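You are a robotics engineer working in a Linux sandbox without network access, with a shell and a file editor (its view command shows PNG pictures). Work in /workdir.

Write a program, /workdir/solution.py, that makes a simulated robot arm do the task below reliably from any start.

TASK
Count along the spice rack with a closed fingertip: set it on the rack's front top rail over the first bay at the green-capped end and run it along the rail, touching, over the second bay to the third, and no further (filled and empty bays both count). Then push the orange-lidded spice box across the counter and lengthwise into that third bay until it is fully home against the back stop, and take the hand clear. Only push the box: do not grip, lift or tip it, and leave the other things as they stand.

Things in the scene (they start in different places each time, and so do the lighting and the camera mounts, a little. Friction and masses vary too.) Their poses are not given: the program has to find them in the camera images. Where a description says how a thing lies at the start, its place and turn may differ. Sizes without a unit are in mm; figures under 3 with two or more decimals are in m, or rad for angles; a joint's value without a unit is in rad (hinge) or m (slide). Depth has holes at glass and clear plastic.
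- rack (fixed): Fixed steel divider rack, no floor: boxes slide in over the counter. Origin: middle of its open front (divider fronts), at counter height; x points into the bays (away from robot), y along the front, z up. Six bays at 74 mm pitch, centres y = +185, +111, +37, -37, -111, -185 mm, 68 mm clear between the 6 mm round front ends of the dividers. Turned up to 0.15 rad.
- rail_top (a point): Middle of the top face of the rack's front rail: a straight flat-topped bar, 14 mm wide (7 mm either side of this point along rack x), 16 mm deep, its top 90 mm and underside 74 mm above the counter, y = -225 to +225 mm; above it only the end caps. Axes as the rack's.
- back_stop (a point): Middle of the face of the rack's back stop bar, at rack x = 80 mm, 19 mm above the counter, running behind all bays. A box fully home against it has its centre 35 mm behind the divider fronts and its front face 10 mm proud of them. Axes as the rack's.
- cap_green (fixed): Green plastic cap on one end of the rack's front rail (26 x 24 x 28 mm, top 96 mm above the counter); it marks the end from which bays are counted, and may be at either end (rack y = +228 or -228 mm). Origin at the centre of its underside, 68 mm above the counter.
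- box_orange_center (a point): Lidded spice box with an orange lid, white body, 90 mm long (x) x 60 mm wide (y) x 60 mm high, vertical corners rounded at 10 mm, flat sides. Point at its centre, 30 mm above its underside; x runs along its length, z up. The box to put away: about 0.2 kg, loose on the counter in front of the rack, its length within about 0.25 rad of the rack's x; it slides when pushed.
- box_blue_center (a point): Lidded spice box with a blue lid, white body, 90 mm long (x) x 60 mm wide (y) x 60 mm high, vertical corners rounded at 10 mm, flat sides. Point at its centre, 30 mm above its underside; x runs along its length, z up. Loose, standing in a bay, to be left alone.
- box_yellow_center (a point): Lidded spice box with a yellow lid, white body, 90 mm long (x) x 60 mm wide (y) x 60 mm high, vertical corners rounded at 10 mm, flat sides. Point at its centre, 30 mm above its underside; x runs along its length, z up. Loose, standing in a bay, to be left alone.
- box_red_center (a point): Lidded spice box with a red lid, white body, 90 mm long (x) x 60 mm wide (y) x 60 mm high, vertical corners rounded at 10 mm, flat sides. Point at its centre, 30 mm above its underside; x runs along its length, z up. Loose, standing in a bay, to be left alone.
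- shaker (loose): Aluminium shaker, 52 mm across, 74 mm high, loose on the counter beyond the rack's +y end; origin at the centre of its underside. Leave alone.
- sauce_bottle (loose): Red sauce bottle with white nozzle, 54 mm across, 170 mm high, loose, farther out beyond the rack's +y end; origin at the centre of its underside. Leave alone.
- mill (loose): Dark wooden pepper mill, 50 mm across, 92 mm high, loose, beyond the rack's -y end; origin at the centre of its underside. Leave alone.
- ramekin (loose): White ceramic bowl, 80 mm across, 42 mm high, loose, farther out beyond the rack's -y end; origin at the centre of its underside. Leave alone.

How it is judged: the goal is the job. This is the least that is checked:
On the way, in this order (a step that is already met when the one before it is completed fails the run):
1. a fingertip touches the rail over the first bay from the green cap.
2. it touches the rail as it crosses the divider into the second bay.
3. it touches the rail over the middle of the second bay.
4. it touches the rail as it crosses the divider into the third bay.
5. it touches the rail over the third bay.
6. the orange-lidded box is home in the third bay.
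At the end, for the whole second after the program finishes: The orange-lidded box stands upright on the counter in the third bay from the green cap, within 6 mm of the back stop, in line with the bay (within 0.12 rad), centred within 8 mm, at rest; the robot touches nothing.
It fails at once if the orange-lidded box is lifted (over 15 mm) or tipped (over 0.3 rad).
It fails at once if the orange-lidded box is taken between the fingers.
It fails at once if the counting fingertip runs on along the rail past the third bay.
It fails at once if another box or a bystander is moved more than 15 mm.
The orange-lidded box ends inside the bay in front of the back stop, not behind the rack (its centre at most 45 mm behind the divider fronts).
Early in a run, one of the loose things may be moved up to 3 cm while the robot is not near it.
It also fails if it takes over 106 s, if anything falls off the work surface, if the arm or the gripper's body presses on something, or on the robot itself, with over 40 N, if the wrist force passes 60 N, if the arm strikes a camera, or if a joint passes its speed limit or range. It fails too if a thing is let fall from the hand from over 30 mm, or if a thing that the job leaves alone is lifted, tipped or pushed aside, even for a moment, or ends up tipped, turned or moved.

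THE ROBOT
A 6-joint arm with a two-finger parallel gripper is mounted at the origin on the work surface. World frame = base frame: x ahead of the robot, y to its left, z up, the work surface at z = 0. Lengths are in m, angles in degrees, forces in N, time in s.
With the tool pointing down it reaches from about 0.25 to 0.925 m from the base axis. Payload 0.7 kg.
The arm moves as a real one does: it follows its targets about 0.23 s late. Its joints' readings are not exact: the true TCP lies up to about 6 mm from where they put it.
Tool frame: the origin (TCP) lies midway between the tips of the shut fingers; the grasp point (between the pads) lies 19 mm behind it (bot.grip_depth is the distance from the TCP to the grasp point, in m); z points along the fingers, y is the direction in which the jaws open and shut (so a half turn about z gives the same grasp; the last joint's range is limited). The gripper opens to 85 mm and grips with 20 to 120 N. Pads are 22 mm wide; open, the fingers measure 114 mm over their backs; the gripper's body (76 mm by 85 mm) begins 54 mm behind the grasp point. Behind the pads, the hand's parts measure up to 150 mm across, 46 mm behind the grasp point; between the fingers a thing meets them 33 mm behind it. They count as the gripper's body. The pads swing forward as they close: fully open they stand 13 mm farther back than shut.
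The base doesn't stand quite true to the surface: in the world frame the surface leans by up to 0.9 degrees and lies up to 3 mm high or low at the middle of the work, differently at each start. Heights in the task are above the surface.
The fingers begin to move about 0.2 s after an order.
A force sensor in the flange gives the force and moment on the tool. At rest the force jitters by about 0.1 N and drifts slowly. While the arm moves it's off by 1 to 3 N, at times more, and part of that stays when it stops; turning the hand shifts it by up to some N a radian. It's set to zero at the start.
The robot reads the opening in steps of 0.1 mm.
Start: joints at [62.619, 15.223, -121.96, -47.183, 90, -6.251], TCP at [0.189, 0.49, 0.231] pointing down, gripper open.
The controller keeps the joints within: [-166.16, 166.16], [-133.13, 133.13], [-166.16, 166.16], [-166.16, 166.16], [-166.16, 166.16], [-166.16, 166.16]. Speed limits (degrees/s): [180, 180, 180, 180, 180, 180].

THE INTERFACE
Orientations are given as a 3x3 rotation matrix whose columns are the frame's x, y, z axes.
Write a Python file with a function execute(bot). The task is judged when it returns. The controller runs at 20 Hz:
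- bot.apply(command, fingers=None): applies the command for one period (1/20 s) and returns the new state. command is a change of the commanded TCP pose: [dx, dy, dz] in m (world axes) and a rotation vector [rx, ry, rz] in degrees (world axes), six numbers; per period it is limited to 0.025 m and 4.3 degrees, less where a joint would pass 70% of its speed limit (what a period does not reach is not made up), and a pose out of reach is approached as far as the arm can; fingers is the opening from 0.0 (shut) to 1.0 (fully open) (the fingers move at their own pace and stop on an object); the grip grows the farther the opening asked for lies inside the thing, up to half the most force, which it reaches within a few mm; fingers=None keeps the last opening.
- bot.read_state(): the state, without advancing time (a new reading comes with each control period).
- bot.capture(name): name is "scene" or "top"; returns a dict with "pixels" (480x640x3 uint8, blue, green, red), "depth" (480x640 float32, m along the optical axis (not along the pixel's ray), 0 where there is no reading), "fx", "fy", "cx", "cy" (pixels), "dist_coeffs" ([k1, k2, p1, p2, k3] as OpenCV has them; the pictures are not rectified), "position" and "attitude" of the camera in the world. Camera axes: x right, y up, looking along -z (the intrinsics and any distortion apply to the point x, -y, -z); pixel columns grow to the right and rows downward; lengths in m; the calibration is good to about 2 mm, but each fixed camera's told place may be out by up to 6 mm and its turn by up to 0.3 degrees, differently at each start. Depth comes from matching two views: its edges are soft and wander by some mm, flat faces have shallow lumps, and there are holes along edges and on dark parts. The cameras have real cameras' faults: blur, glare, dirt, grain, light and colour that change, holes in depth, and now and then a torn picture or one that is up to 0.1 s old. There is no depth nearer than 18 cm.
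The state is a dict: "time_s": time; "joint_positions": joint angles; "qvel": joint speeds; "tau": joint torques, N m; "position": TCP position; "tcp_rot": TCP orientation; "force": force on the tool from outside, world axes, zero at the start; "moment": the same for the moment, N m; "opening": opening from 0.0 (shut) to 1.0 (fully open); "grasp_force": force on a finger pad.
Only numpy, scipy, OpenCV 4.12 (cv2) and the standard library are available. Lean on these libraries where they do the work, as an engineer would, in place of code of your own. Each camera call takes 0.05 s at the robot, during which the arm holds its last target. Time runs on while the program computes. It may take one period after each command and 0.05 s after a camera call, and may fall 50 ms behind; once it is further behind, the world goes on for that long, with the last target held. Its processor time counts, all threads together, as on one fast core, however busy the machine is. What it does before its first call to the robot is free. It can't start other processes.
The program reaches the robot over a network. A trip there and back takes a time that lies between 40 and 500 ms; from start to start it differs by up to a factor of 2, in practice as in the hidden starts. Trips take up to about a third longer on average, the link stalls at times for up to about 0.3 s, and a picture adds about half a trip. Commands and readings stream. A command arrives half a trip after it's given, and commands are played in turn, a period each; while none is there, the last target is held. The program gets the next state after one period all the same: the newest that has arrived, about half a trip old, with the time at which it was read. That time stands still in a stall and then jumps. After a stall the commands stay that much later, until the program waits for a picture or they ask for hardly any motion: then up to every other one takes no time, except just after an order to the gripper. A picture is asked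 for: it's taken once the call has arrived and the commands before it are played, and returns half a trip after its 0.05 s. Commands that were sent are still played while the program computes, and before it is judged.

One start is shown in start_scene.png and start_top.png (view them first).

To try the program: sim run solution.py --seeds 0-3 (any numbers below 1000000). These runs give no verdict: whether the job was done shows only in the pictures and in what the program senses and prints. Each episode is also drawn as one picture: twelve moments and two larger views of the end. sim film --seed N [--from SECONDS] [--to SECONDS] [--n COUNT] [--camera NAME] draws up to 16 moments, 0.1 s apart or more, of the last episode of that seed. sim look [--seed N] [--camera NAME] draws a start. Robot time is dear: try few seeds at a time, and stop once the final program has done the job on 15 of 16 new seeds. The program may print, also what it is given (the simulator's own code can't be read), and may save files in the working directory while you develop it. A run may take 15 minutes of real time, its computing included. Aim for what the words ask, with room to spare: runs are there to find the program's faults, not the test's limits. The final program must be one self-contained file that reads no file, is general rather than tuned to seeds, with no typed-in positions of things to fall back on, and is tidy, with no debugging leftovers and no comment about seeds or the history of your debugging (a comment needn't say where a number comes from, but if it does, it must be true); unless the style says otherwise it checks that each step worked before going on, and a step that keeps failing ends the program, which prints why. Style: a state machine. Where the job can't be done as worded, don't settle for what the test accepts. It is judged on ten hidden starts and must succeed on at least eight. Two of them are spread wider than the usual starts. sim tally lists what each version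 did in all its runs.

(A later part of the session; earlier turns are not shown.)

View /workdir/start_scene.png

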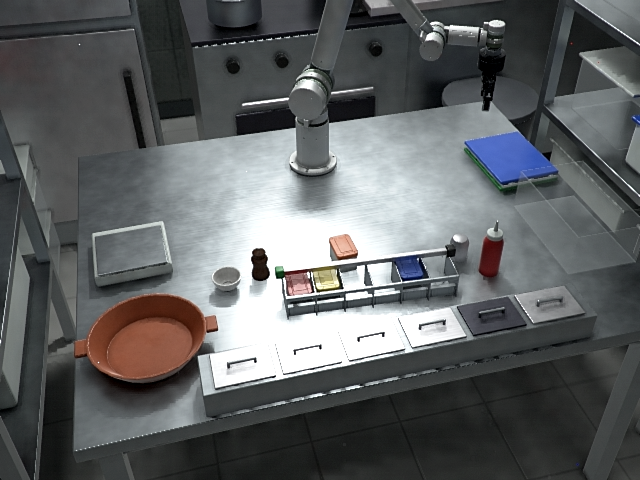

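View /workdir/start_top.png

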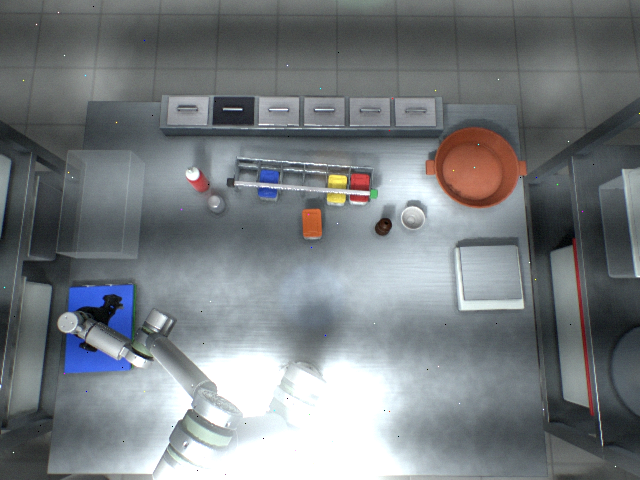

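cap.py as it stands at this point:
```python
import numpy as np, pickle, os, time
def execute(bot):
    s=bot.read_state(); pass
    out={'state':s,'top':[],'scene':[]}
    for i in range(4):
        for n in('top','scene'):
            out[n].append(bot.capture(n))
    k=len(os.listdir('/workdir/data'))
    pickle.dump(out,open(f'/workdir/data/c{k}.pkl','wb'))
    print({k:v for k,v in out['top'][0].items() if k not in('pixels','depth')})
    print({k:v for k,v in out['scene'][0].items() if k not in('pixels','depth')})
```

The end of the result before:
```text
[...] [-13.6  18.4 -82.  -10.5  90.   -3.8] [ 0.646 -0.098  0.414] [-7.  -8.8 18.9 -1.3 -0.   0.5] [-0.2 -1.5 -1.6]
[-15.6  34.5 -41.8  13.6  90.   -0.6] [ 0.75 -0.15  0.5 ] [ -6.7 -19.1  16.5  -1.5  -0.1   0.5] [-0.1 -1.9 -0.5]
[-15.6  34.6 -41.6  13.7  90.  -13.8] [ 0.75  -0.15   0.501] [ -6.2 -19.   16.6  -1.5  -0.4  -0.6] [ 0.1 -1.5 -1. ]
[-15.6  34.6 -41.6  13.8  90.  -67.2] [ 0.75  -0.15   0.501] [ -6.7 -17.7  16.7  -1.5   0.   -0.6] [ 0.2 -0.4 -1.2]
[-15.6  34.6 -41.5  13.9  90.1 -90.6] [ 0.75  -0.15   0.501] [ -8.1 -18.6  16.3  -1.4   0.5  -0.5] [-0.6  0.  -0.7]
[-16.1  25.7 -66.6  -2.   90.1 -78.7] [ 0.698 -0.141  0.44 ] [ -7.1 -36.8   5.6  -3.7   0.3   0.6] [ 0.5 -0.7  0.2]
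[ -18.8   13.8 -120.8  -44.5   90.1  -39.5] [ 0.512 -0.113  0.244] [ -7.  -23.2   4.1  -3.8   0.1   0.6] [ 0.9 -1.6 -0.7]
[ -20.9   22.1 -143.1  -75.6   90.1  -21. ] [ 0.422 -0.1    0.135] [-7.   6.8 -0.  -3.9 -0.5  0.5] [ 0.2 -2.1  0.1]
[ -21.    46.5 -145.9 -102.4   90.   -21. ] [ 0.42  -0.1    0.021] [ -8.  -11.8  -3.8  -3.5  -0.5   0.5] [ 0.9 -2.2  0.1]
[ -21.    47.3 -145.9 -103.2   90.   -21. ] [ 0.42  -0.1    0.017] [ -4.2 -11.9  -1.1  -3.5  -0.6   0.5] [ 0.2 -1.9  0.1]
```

```bash
cd /workdir; cat > vis.py <<'E'
import cv2
import numpy as np
from scipy import ndimage
from scipy.optimize import least_squares
from scipy.spatial.transform import Rotation

# Rack and box geometry (m).
BAY_PITCH = 0.074
FIRST_BAY_Y = 0.185
CAP_Y = 0.228
CAP_MID_Z = 0.082
RAIL_X = 0.007
RAIL_TOP = 0.090
BOX_HALF = np.array([0.045, 0.030])
BOX_CORNER = 0.010
BOX_TOP = 0.060
LID_SKIRT = 0.010


class StepFailed(Exception):
    """A step did not have the effect it should have had."""


def turn(angle):
    """Planar rotation matrix."""
    c, s = np.cos(angle), np.sin(angle)
    return np.array([[c, -s], [s, c]])


class Frame:
    """A frame on the counter, with z along the counter's normal."""

    def __init__(self, origin, axes):
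        self.origin, self.axes = np.array(origin, float), axes

    def world(self, points):
        return self.origin + np.asarray(points) @ self.axes.T

    def local(self, points):
        return (np.asarray(points) - self.origin) @ self.axes

    def moved(self, xy, yaw=0.0):
        return Frame(self.world([*xy, 0.0]), self.axes @ Rotation.from_euler("z", yaw).as_matrix())


class View:
    """The median of a few pictures from one camera, and that camera's geometry."""

    def __init__(self, shots):
        shot = shots[0]
        self.colour = np.median([s["pixels"] for s in shots], axis=0).astype(np.float32)
        self.depths = np.array([s["depth"] for s in shots])
        self.matrix = np.array([[shot["fx"], 0, shot["cx"]], [0, shot["fy"], shot["cy"]], [0, 0, 1.0]])
        self.distortion = np.asarray(shot["dist_coeffs"], float)
        self.position = np.asarray(shot["position"], float)
        self.axes = np.asarray(shot["attitude"], float) * [1, -1, -1]

    def project(self, points):
        seen = (np.reshape(points, (-1, 3)) - self.position) @ self.axes
        return cv2.projectPoints(seen, np.zeros(3), np.zeros(3), self.matrix, self.distortion)[0][:, 0]

    def rays(self, pixels):
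        flat = cv2.undistortPoints(np.reshape(pixels, (-1, 1, 2)).astype(float), self.matrix, self.distortion)[:, 0]
        return np.c_[flat, np.ones(len(flat))] @ self.axes.T

    def at_height(self, pixels, frame, height):
        """Where the pixels' rays cross a height above the counter, as xy in the frame."""
        eye, rays = frame.local(self.position), self.rays(pixels) @ frame.axes
        return eye[:2] + rays[:, :2] * (height - eye[2]) / rays[:, 2:]

    def cloud(self):
        """World point of every pixel, NaN where there is no depth."""
        count = (self.depths > 0).sum(axis=0)
        depth = np.where(count > 0, self.depths.sum(axis=0) / np.maximum(count, 1), np.nan)
        rows, cols = np.indices(depth.shape)
        rays = self.rays(np.dstack([cols, rows])).reshape(*depth.shape, 3)
        return self.position + rays * depth[..., None]


def sample(image, pixels):
    return ndimage.map_coordinates(image, [pixels[..., 1], pixels[..., 0]], order=1, mode="nearest")


def find_counter(view):
    """The counter's frame and every pixel's point in it.

    The depth scale is the least certain quantity, so it is set to put the middle of the work at z = 0.
    """
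    cloud = view.cloud()
    p = cloud[::4, ::4].reshape(-1, 3)
    p = p[(p[:, 0] > 0.2) & (p[:, 0] < 0.8) & (abs(p[:, 1]) < 0.45) & (abs(p[:, 2]) < 0.04)]
    if len(p) < 300:
        raise StepFailed("the counter is not in view")
    middle = np.array([0.55, 0.0, 0.0])
    terms = np.c_[p[:, :2] - middle[:2], np.ones(len(p))]
    sx, sy, level = least_squares(lambda w: terms @ w - p[:, 2], np.zeros(3), lambda w: terms.copy(),
                                  loss="cauchy", f_scale=0.004).x
    counter = Frame(middle, Rotation.from_rotvec([sy, -sx, 0.0]).as_matrix())
    scale = view.position[2] / (view.position[2] - level)
    return counter, counter.local(view.position + (cloud - view.position) * scale)


def blob_centre(score, pixel, radius=7):
    """Sub-pixel centre of the high-scoring blob near a pixel, and its contrast."""
    zoom, size = 4, 2 * radius + 1
    patch = cv2.resize(cv2.getRectSubPix(score, (size, size), tuple(map(float, pixel))), None, fx=zoom, fy=zoom)
    smooth = cv2.GaussianBlur(patch, (0, 0), 1.5 * zoom)
    inner = np.zeros(patch.shape, np.uint8)
    inner[2 * zoom:-2 * zoom, 2 * zoom:-2 * zoom] = 1
    _, _, _, (col, row) = cv2.minMaxLoc(smooth, inner)
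    near = np.hypot(*(np.indices(patch.shape) - np.array([row, col])[:, None, None]))
    peak = np.median(patch[near < 2 * zoom])
    ground = np.median(patch[near > 6 * zoom])
    labels, _ = ndimage.label((patch > (peak + ground) / 2) & (near < 6.5 * zoom))
    if labels[row, col] == 0:
        return np.asarray(pixel), 0.0
    centre = np.array(ndimage.center_of_mass(labels == labels[row, col]))[::-1]
    return pixel + (centre + 0.5) / zoom - 0.5 - radius, peak - ground


def find_rack(view, counter, points):
    """The rack's frame as this camera sees it, and the sign of rack y at the green cap."""
    blue, green, red = cv2.split(view.colour)
    greenness = green - (red + blue) / 2
    height = np.nan_to_num(points[..., 2]).astype(np.float32)
    tallest = cv2.dilate(height, np.ones((3, 3)))
    mask = (green - np.maximum(red, blue) > 10 + 0.08 * green) & (tallest > 0.06) & (tallest < 0.125)
    count, _, stats, centres = cv2.connectedComponentsWithStats(mask.astype(np.uint8))
    along = np.linspace(0.02, 2 * CAP_Y, 60)
    best = (0.0, None, None, None)
    for centre in centres[1:][(stats[1:, cv2.CC_STAT_AREA] > 12) & (stats[1:, cv2.CC_STAT_AREA] < 400)]:
        cap = view.at_height(centre, counter, CAP_MID_Z)[0]
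        for end in (1, -1):
            yaws = np.arange(-0.4, 0.4, 0.005)
            ways = -end * np.c_[-np.sin(yaws), np.cos(yaws)]
            xy = cap + ways[:, None] * along[:, None]
            pixels = view.project(counter.world(np.dstack([xy, np.full(xy.shape[:2], CAP_MID_Z)])))
            off = (sample(tallest, pixels).reshape(xy.shape[:2]) - RAIL_TOP) / 0.02
            scores = ndimage.gaussian_filter1d(np.exp(-off ** 2).mean(axis=1), 2)
            if scores.max() > best[0]:
                best = (scores.max(), centre, ways[scores.argmax()], end)
    score, centre, way, end = best
    if score < 0.5:
        raise StepFailed("no rail with a green cap is in view")
    green_cap = view.at_height(blob_centre(greenness, centre)[0], counter, CAP_MID_Z)[0]
    pixel = view.project(counter.world([*(green_cap + 2 * CAP_Y * way), CAP_MID_Z]))[0]
    darkness = -view.colour.mean(axis=2)
    for _ in range(2):
        pixel, contrast = blob_centre(darkness, pixel)
    black_cap = view.at_height(pixel, counter, CAP_MID_Z)[0]
    span = end * (green_cap - black_cap)
    rack = counter.moved((green_cap + black_cap) / 2, np.arctan2(-span[0], span[1])).moved([-RAIL_X, 0.0])
    return rack, end, (score, contrast, np.linalg.norm(span))


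def box_outline(half=BOX_HALF):
    """Points around the box's rounded outline, in its own frame."""
    arcs = []
    for quarter, signs in enumerate([(1, 1), (-1, 1), (-1, -1), (1, -1)]):
        angles = (quarter + np.linspace(0, 1, 5)) * np.pi / 2
        arcs.append((half - BOX_CORNER) * signs + BOX_CORNER * np.c_[np.cos(angles), np.sin(angles)])
    return np.vstack(arcs)
E
cat > t1.py <<'E'
import pickle,time,numpy as np
from vis import *
np.set_printoptions(suppress=True,precision=1,linewidth=200)
ims=[]
for k in range(8):
    d=pickle.load(open(f'data/c{k}.pkl','rb'))
    for n in('top','scene'):
        t=time.time();v=View(d[n][:3]);c,P=find_counter(v);r,e,q=find_rack(v,c,P)
        print(k,n.ljust(5),r.origin*1e3,round(np.degrees(np.arctan2(r.axes[1,0],r.axes[0,0])),2),e,np.round(q,4).tolist(),round(time.time()-t,2))
        if n=='top':
            gx,gy=np.meshgrid(np.arange(.13,-.22,-.001),np.arange(.42,-.42,-.001),indexing='ij')
            px=v.project(r.world(np.dstack([gx,gy,gx*0+.06]))).reshape(*gx.shape,2).astype(np.float32)
            im=cv2.remap(v.colour,px,None,cv2.INTER_CUBIC).clip(0,255).astype(np.uint8)
            for x in(0,80,-100):im[130-x,::4]=(255,0,255)
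            for y in range(-222,223,74):im[::4,420-y]=(255,0,255)
            ims.append(im)
cv2.imwrite('v.png',np.hstack([np.vstack(ims[:4]),np.vstack(ims[4:])]))
E
python3 t1.py
```

View /workdir/v.png

```text
0 top   [527.5 -67.5  -0.4] -8.66 -1 [0.8772, 69.9998, 0.4592] 0.13
0 scene [509.8 -61.9  -0.7] -10.87 -1 [0.8087, 91.0643, 0.4581] 0.07
1 top   [549.7 -23.9   0. ] 1.93 -1 [0.9131, 121.7365, 0.4542] 0.08
1 scene [562.  -22.3   0.2] 0.75 -1 [0.8343, 88.9566, 0.4509] 0.07
2 top   [538.6  58.2   0.3] 7.68 -1 [0.9292, 86.5589, 0.4555] 0.08
2 scene [554.   46.4   0. ] 5.05 -1 [0.8406, 93.6944, 0.4456] 0.08
3 top   [595.  -96.2  -0.8] -6.83 -1 [0.9464, 63.257, 0.4581] 0.08
3 scene [580.6 -91.4  -1.3] -9.32 -1 [0.8988, 108.8767, 0.4555] 0.07
4 top   [590.8 -27.5  -0.3] -7.68 -1 [0.9375, 110.4851, 0.4555] 0.07
Traceback (most recent call last):
  File "/workdir/t1.py", line 8, in <module>
    t=time.time();v=View(d[n][:3]);c,P=find_counter(v);r,e,q=find_rack(v,c,P)
                                                             ~~~~~~~~~^^^^^^^
  File "/workdir/vis.py", line 144, in find_rack
    raise StepFailed("no rail with a green cap is in view")
vis.StepFailed: no rail with a green cap is in view
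```

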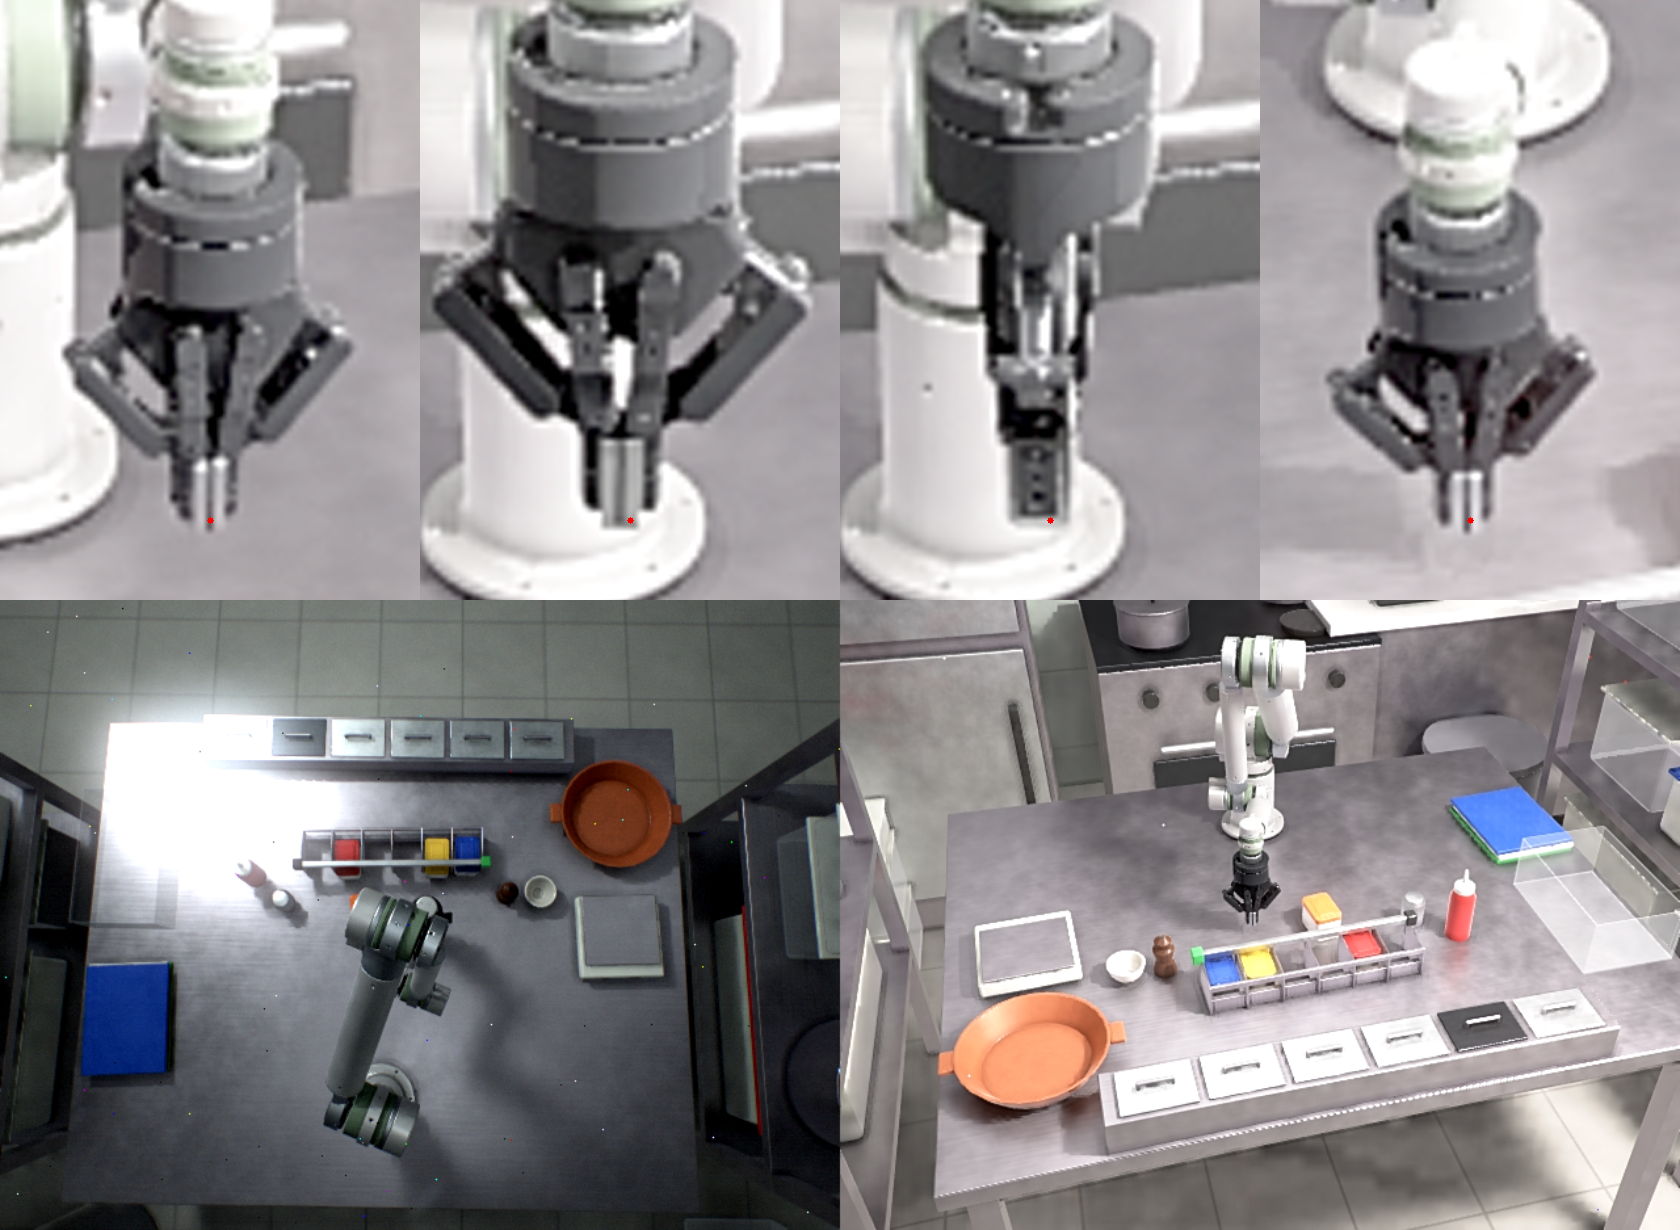

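```bash
cd /workdir; cat > t2.py <<'E'
import pickle,time,numpy as np
from vis import *
rows=[]
for k in range(8):
    d=pickle.load(open(f'data/c{k}.pkl','rb'))
    v=View(d['top'][:3]);c,P=find_counter(v);r,e,q=find_rack(v,c,P);print(k,r.origin,e,q)
    row=[]
    for n in('top','scene'):
        v=View(d[n][:3])
        for s in(e,-e):
            u,w=v.project(r.world([RAIL_X,s*CAP_Y,CAP_MID_Z]))[0]
            im=cv2.warpAffine(v.colour.astype(np.uint8),np.array([[7,0,105-7*u],[0,7,105-7*w]]),(210,210),flags=cv2.INTER_CUBIC);cv2.circle(im,(105,105),2,(255,0,255),-1);row.append(im)
    rows.append(np.hstack(row))
cv2.imwrite('v.png',np.hstack([np.vstack(rows[:4]),np.vstack(rows[4:])]))
E
python3 t2.py
```

View /workdir/v.png

```text
0 [ 5.27453004e-01 -6.75495674e-02 -4.42026093e-04] -1 (np.float32(0.877234), np.float32(69.99977), np.float64(0.45924046135890856))
1 [ 5.49728014e-01 -2.39118981e-02  1.12373454e-05] -1 (np.float32(0.9130704), np.float32(121.736465), np.float64(0.4542185353744443))
2 [5.38594452e-01 5.82313806e-02 3.43534030e-04] -1 (np.float32(0.9291772), np.float32(86.558914), np.float64(0.4554750293226961))
3 [ 0.59499861 -0.09622667 -0.00077677] -1 (np.float32(0.94641227), np.float32(63.25695), np.float64(0.45809209113453564))
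4 [ 5.90756414e-01 -2.75206446e-02 -3.22690799e-04] -1 (np.float32(0.9375207), np.float32(110.4851), np.float64(0.45547908692459727))
5 [ 6.31803981e-01 -3.06889313e-02 -3.15058363e-04] 1 (np.float32(0.9287973), np.float32(67.11654), np.float64(0.4579411586574044))
6 [ 5.70655182e-01  6.40189760e-02 -2.30346248e-04] 1 (np.float32(0.95686615), np.float32(97.33467), np.float64(0.4555407153787535))
7 [0.60510803 0.0030599  0.00067607] -1 (np.float32(0.94759864), np.float32(181.074), np.float64(0.456131348569162))
```

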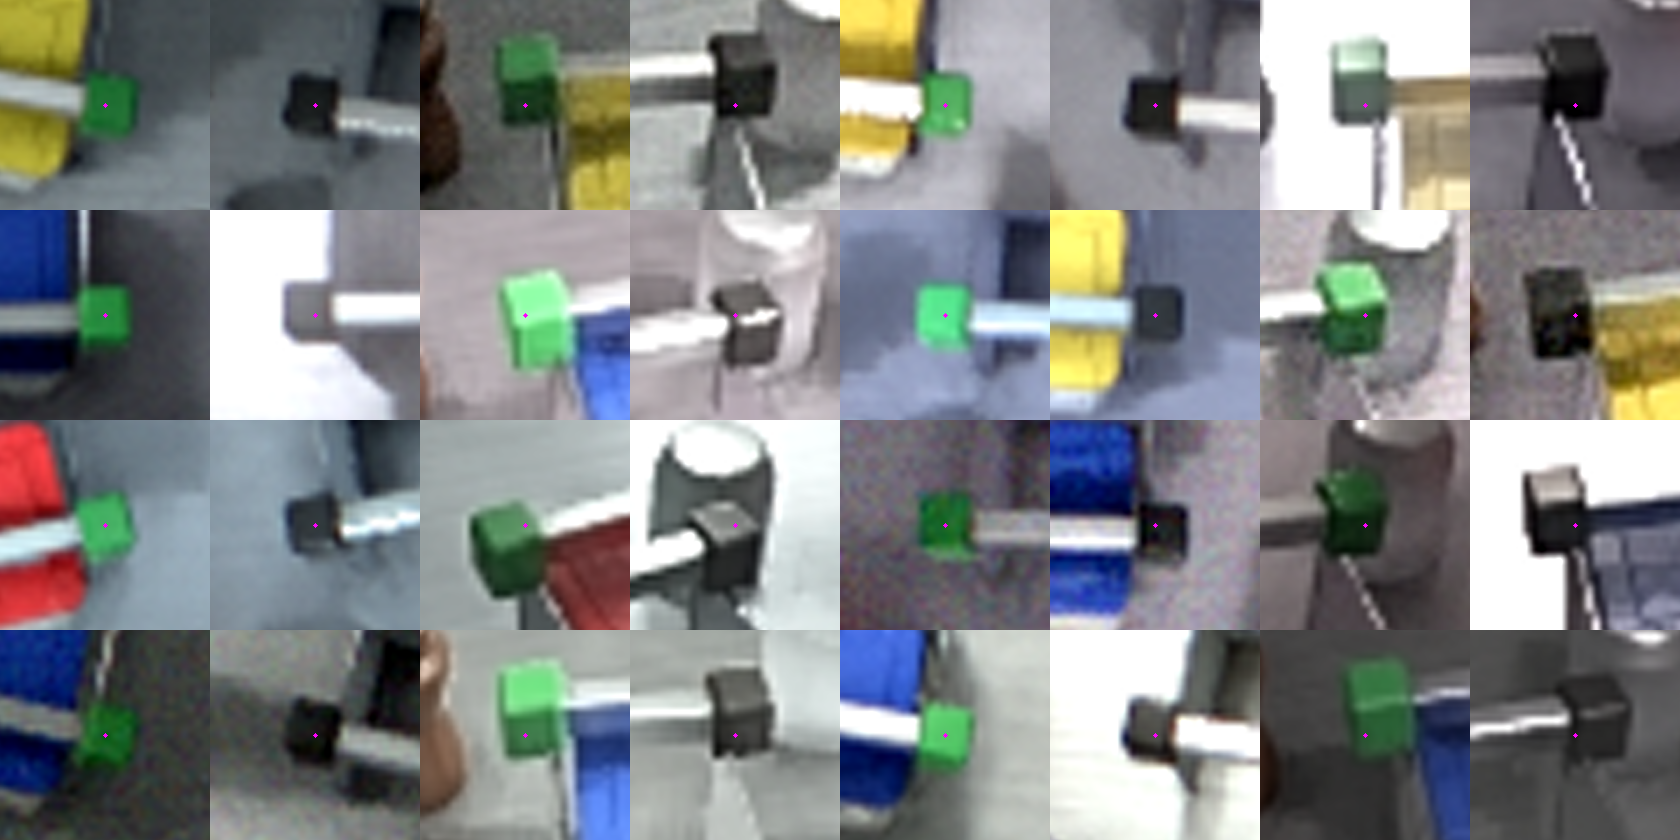

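```bash
cd /workdir; sed -i "s/for n in('top','scene')/for n in('top',)/" t1.py; python3 t1.py
```

View /workdir/v.png

View /workdir/v_scene1.png

```text
0 top   [527.5 -67.5  -0.4] -8.66 -1 [0.8772, 69.9998, 0.4592] 0.09
1 top   [549.7 -23.9   0. ] 1.93 -1 [0.9131, 121.7365, 0.4542] 0.08
2 top   [538.6  58.2   0.3] 7.68 -1 [0.9292, 86.5589, 0.4555] 0.08
3 top   [595.  -96.2  -0.8] -6.83 -1 [0.9464, 63.257, 0.4581] 0.08
4 top   [590.8 -27.5  -0.3] -7.68 -1 [0.9375, 110.4851, 0.4555] 0.07
5 top   [631.8 -30.7  -0.3] -3.81 1 [0.9288, 67.1165, 0.4579] 0.08
6 top   [570.7  64.   -0.2] -1.39 1 [0.9569, 97.3347, 0.4555] 0.08
7 top   [605.1   3.1   0.7] -4.05 -1 [0.9476, 181.074, 0.4561] 0.07
```

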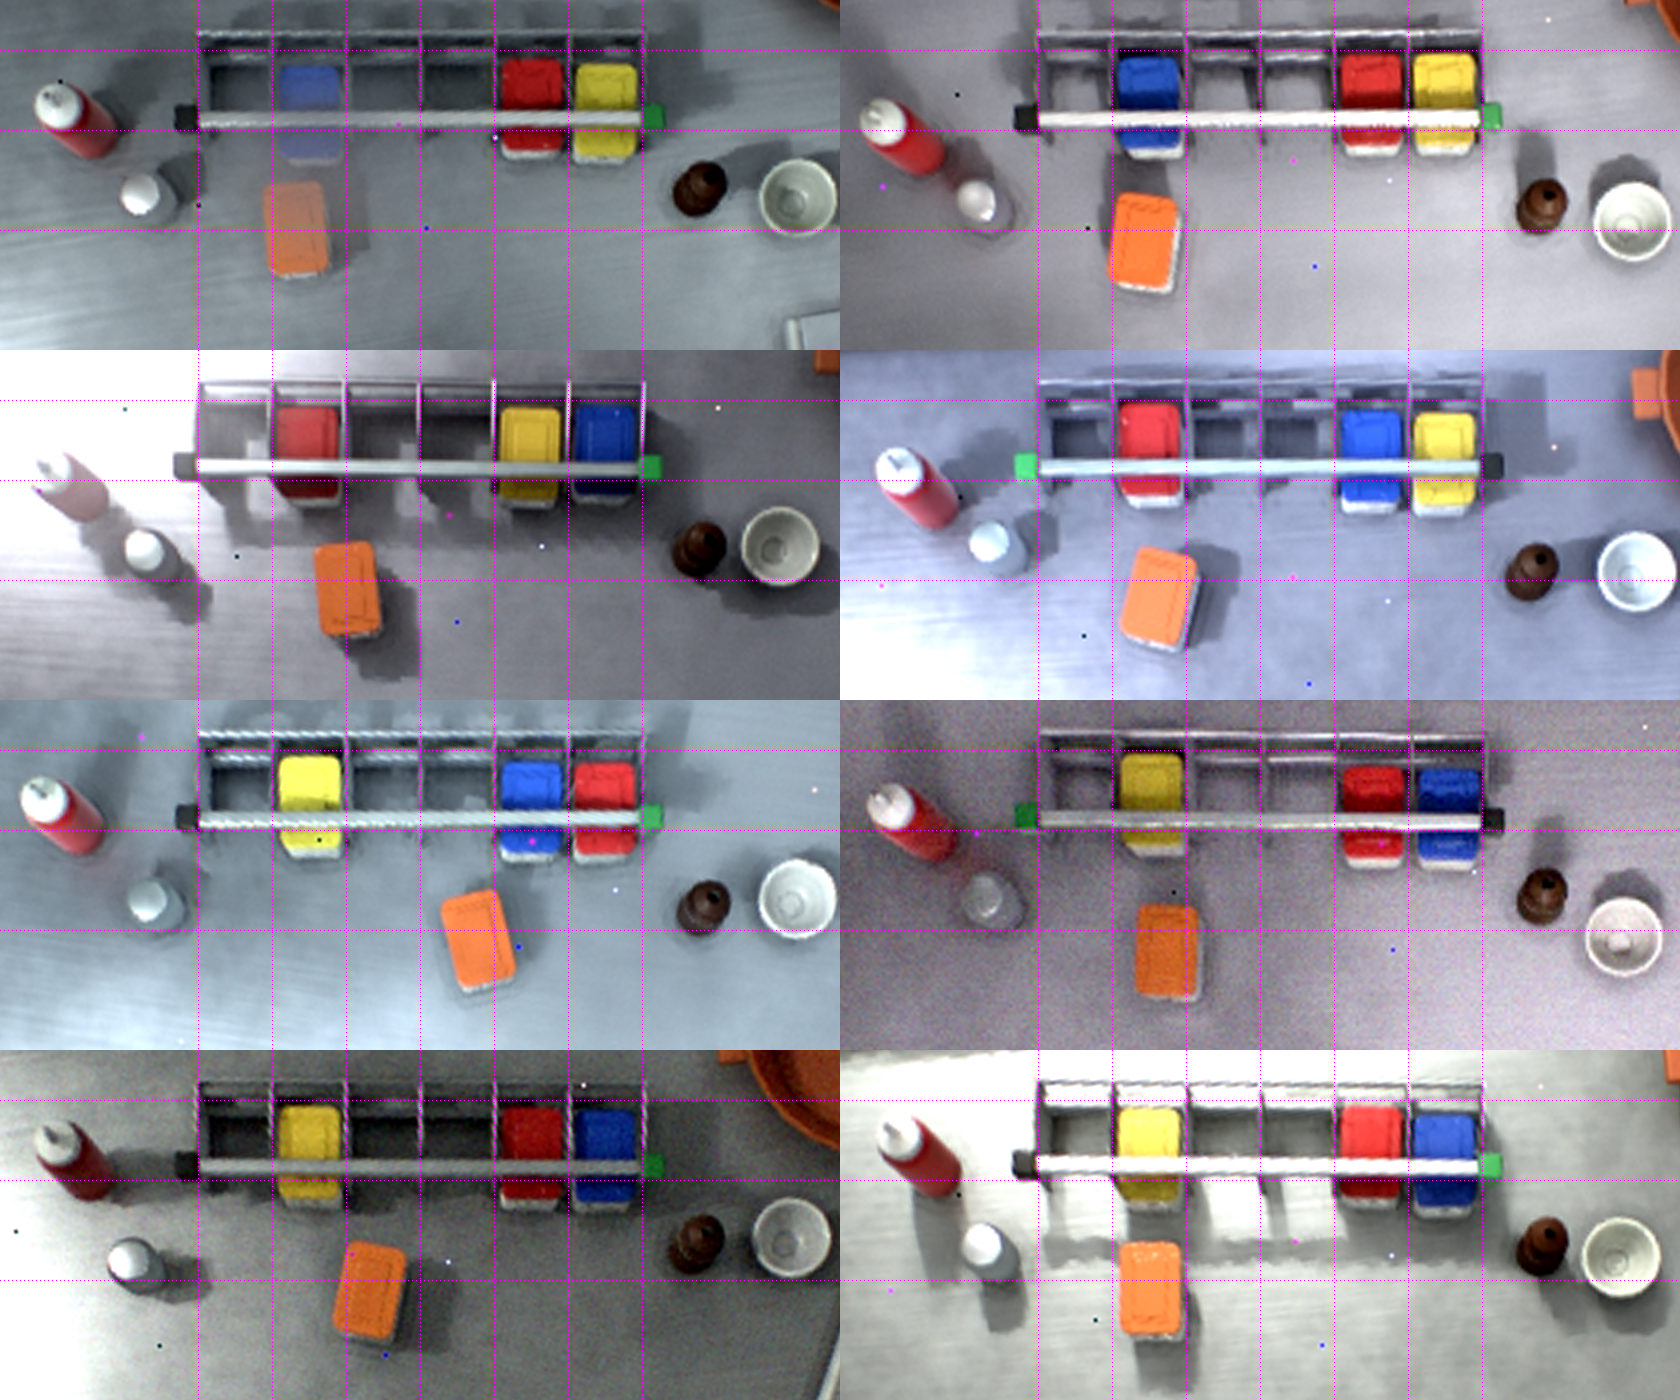

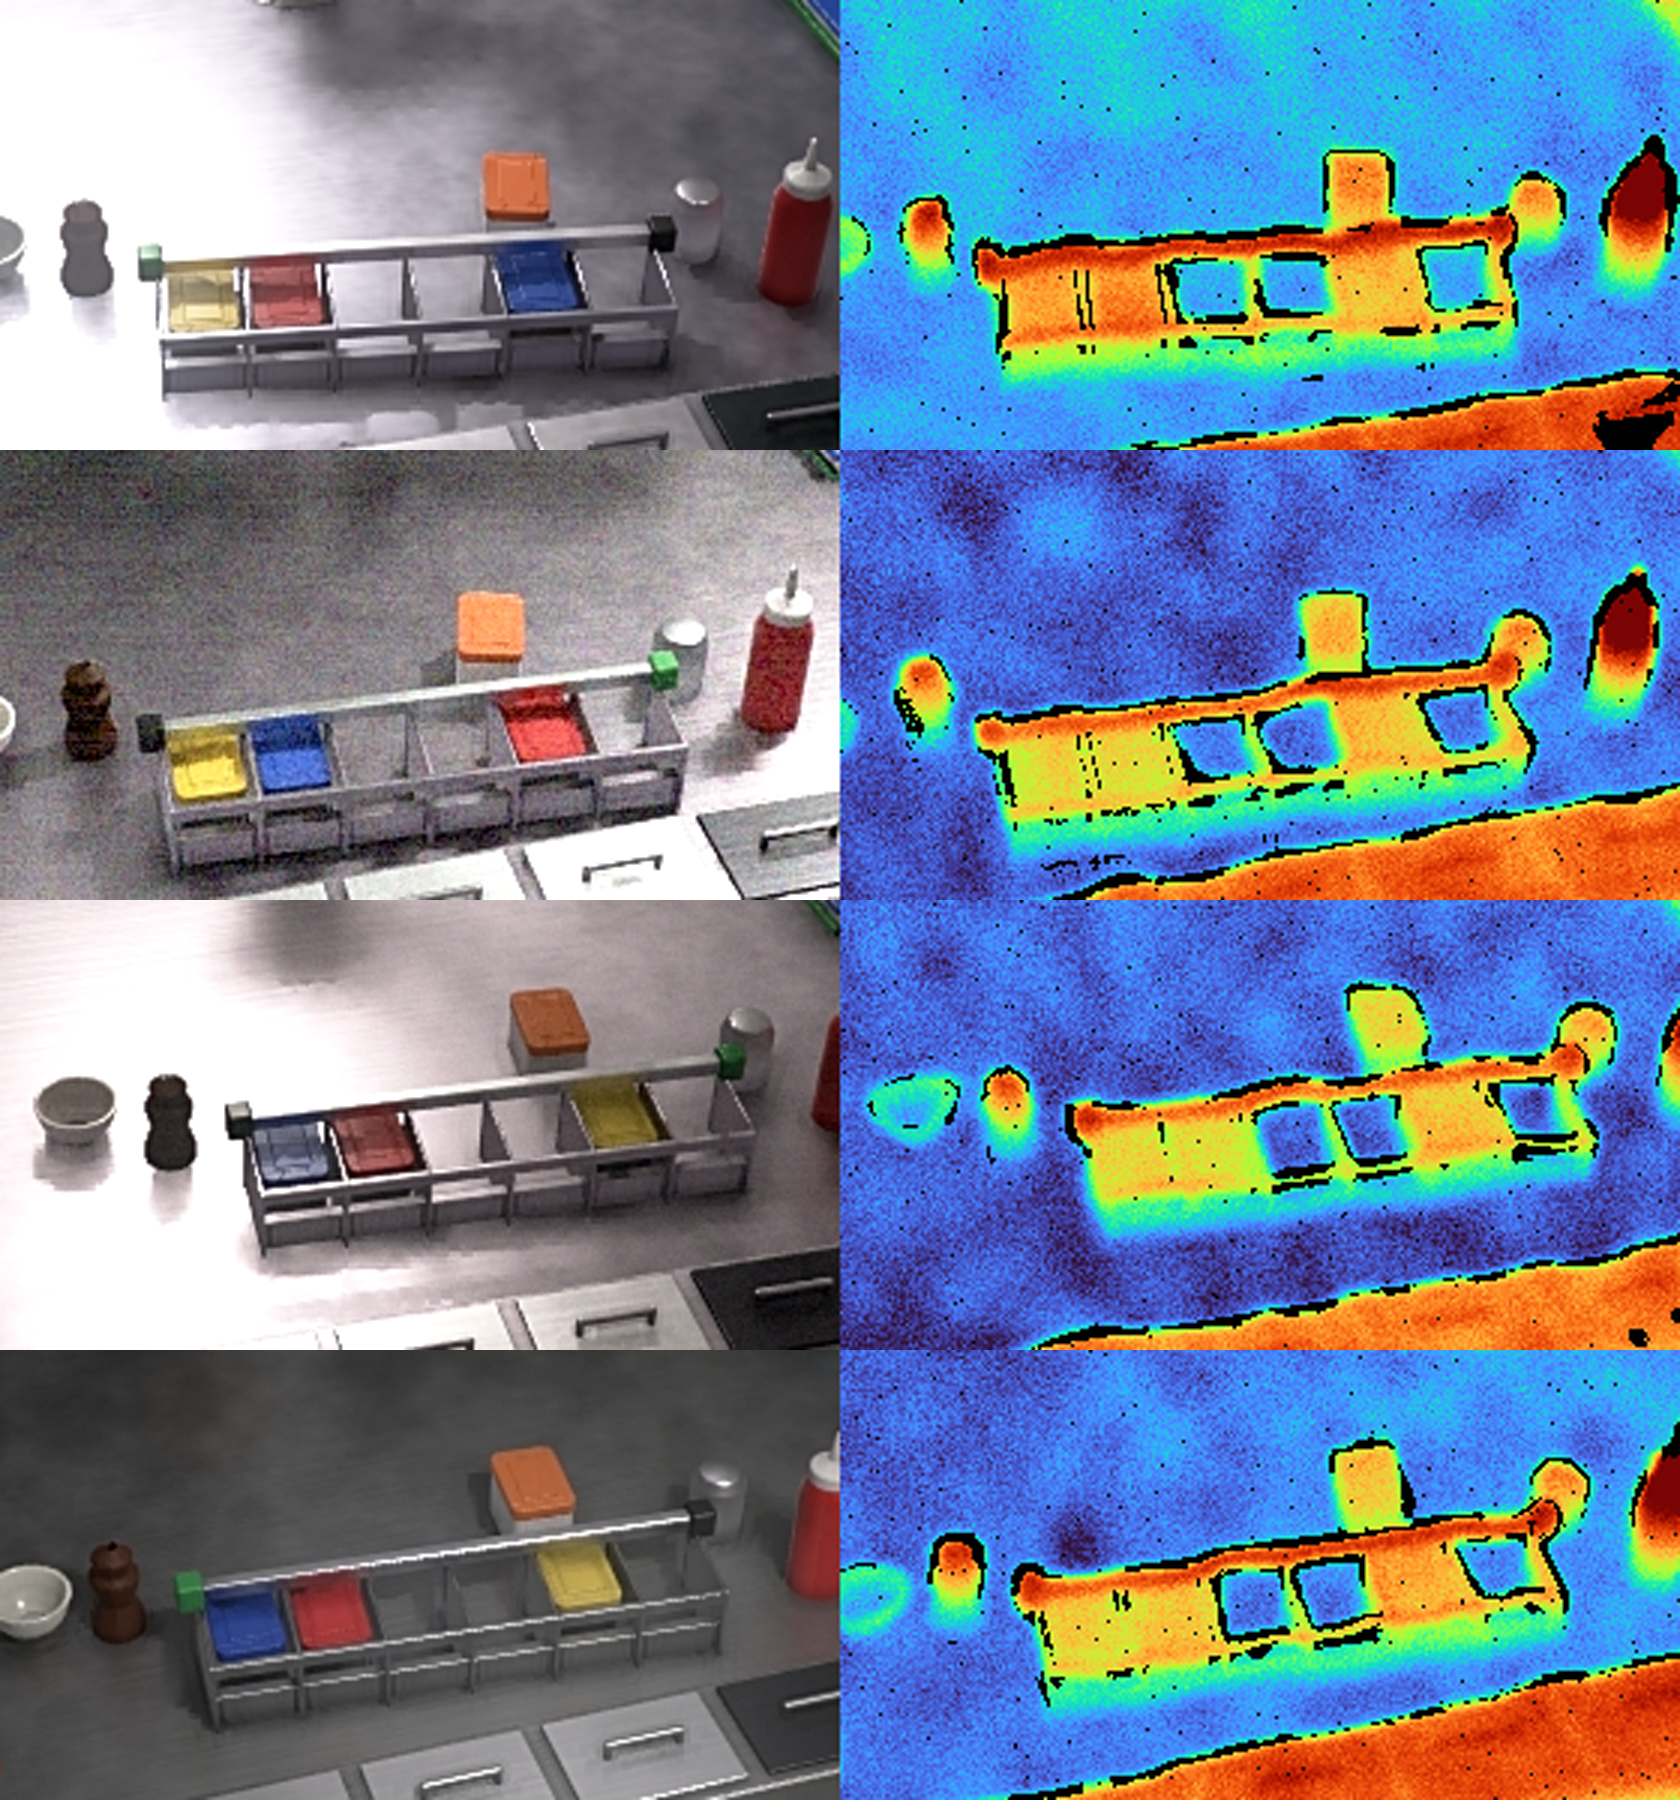

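```bash
cd /workdir; cat >> vis.py <<'E'


def guess_box(view, rack, centre, reach):
    """Coarse box pose (x, y, yaw in the rack frame) by template match within reach of a centre."""
    cell, margin = 0.002, 0.064
    xs, ys = (c + np.arange(-r - margin, r + margin, cell) for c, r in zip(centre, reach))
    grid = np.dstack([*np.meshgrid(xs, ys, indexing="ij"), np.full((len(xs), len(ys)), BOX_TOP - LID_SKIRT / 2)])
    pixels = view.project(rack.world(grid)).reshape(len(xs), len(ys), 2).astype(np.float32)
    blue, green, red = cv2.split(cv2.remap(view.colour, pixels, None, cv2.INTER_LINEAR))
    orange = np.clip(np.minimum(red - green, green - blue) - 5, 0, None)
    orange = np.minimum(orange, max(0.6 * np.percentile(orange, 99), 1.0))
    n = round(margin / cell)
    offsets = (np.dstack(np.indices((2 * n + 1, 2 * n + 1))) - n) * cell
    best = (-np.inf, None)
    for yaw in np.arange(-0.7, 0.71, 0.05):
        beyond = (abs(offsets @ turn(yaw)) - BOX_HALF).max(axis=2)
        template = np.where(beyond < 0, 1.0, np.where(beyond < 0.010, -1.5, 0.0)).astype(np.float32)
        _, score, _, (col, row) = cv2.minMaxLoc(cv2.matchTemplate(orange, template, cv2.TM_CCORR))
        if score > best[0]:
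            best = (score, np.array([xs[row + n], ys[col + n], yaw]))
    return best[1]


def lid_silhouette(view, rack, pose):
    """Points on the lid's silhouette: their place on the box, and the outward direction in the picture."""
    outline = box_outline()
    solid = np.vstack([np.c_[outline, np.full(len(outline), z)] for z in (BOX_TOP, BOX_TOP - LID_SKIRT)])
    pixels = view.project(rack.moved(pose[:2], pose[2]).world(solid))
    hull = cv2.convexHull(pixels.astype(np.float32), returnPoints=False)[:, 0]
    points, normals = [], []
    for a, b in zip(hull, np.roll(hull, -1)):
        edge = pixels[b] - pixels[a]
        length = np.linalg.norm(edge)
        count = round(length)
        for share in (np.arange(count) + 0.5) / max(count, 1):
            points.append(solid[a] + share * (solid[b] - solid[a]))
            normals.append(np.array([edge[1], -edge[0]]) / length)
    return np.array(points), np.array(normals)


def behind_rail(view, rack, points):
    """Which points (rack frame) the rail hides from the camera."""
    sight = rack.local(view.position) - points
    x = points[:, :1] + sight[:, :1] * (np.array([RAIL_TOP, RAIL_TOP - 0.016]) - points[:, 2:]) / sight[:, 2:]
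    return (x.max(axis=1) > RAIL_X - 0.013) & (x.min(axis=1) < RAIL_X + 0.013)


def fit_box(view, rack, pose):
    """Refines a box pose on the lid's colour edges; also gives the share of the outline that matched."""
    warmth = view.colour[..., 2] - view.colour[..., 0]
    for reach in (3.0, 2.0, 2.0):
        points, normals = lid_silhouette(view, rack, pose)
        total = len(points)
        placed = rack.moved(pose[:2], pose[2]).world(points)
        pixels = view.project(placed)
        steps = np.arange(-reach - 1, reach + 1.01, 0.25)
        profiles = sample(warmth, pixels[:, None] + normals[:, None] * steps[:, None])
        falls = -ndimage.gaussian_filter1d(profiles, 2.5, axis=1, order=1, mode="nearest")[:, 4:-4]
        strength = falls.max(axis=1)
        weights = np.clip(falls - 0.6 * strength[:, None], 0, None) + 1e-9
        edges = pixels + normals * (weights @ steps[4:-4] / weights.sum(axis=1))[:, None]
        keep = (strength > max(0.35 * np.percentile(strength, 80), 1.0)) & ~behind_rail(view, rack, rack.local(placed))
        if keep.sum() < 10:
            return pose, 0.0

        def misfit(p):
            return ((view.project(rack.moved(p[:2], p[2]).world(points[keep])) - edges[keep]) * normals[keep]).sum(axis=1)

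        fit = least_squares(misfit, pose, x_scale=[0.001, 0.001, 0.03], loss="cauchy", f_scale=0.4, xtol=1e-4, ftol=1e-4)
        pose = fit.x
    return pose, (abs(fit.fun) < 0.8).sum() / total
E
cat > t3.py <<'E'
import pickle,time,numpy as np,vis
from vis import *
np.set_printoptions(suppress=True,precision=1,linewidth=200)
def draw(v,r,p,z=7,S=300):
    u,w=v.project(r.world([*p[:2],.055]))[0]
    im=cv2.warpAffine(v.colour.astype(np.uint8),np.array([[z,0,S/2-z*u],[0,z,S/2-z*w]]),(S,S),flags=cv2.INTER_CUBIC)
    for q in v.project(r.moved(p[:2],p[2]).world(lid_silhouette(v,r,p)[0])): cv2.circle(im,tuple(np.int32(np.round((q-[u,w])*z+S/2))),1,(255,0,0),-1)
    return im
if __name__=='__main__':
  ims=[]
  for k in range(8):
    d=pickle.load(open(f'data/c{k}.pkl','rb'))
    v=View(d['top'][:3]);c,P=find_counter(v);r,e,q=find_rack(v,c,P)
    for n in('top','scene'):
        v=View(d[n][:3]);t=time.time();g=guess_box(v,r,(-.11,0),(.08,.2));t1=time.time();p,m=fit_box(v,r,g);t2=time.time()
        s=np.array([fit_box(View([x]),r,g)[0] for x in d[n]])
        print(k,n.ljust(5),g*[1e3,1e3,57.3],p*[1e3,1e3,57.3],round(m,2),s.std(0)*[1e3,1e3,57.3],round(t1-t,3),round(t2-t1,3));ims.append(draw(v,r,p))
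  cv2.imwrite('v.png',np.vstack([np.hstack(ims[i:i+4]) for i in range(0,16,4)]))
E
python3 t3.py
```

View /workdir/v.png

```text
0 top   [-98.  126.    5.7] [-96.7 125.4   4.6] 1.0 [0. 0. 0.] 0.03 0.012
0 scene [-120.   130.     2.9] [-119.4  130.3    4. ] 0.75 [0.6 0.1 0.1] 0.028 0.011
1 top   [-108.    74.     5.7] [-107.4   73.8    5.4] 1.0 [0. 0. 0.] 0.026 0.01
1 scene [-112.    72.     2.9] [-101.8   73.8    5.9] 0.98 [0. 0. 0.] 0.027 0.011
2 top   [-106.   -58.    14.3] [-107.1  -58.    13.9] 1.0 [0. 0. 0.] 0.028 0.011
2 scene [-98.  -70.   11.5] [-100.1  -68.2   12.4] 0.52 [0.1 0.  0.1] 0.028 0.014
3 top   [-108.    52.   -11.5] [-108.5   51.3  -11.4] 1.0 [0.1 0.1 0.2] 0.027 0.011
3 scene [-110.    48.    -8.6] [-122.2   53.3  -12.6] 0.95 [0.1 0.1 0.1] 0.026 0.013
4 top   [-108.   118.    -5.7] [-108.7  118.9   -7.6] 1.0 [0.1 0.  0. ] 0.026 0.011
4 scene [-128.   120.    -5.7] [-125.8  119.5   -7.5] 0.99 [0. 0. 0.] 0.027 0.011
5 top   [-114.   102.   -14.3] [-114.5  102.7  -13.9] 1.0 [0. 0. 0.] 0.027 0.01
5 scene [-122.    98.   -14.3] [-119.    97.2  -13.1] 1.0 [0.1 0.  0.2] 0.026 0.012
6 top   [-120.    94.    -2.9] [-119.1   94.6   -2.3] 1.0 [0.1 0.  0.2] 0.027 0.01
6 scene [-128.    92.    -2.9] [-126.4   92.2   -4.1] 0.96 [0.1 0.  0.1] 0.026 0.012
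7 top   [-106.  110.    0.] [-106.8  110.7    0.1] 1.0 [0. 0. 0.] 0.026 0.011
7 scene [-128.   122.    -2.9] [-120.   120.4   -0.7] 1.0 [0. 0. 0.] 0.027 0.012
```

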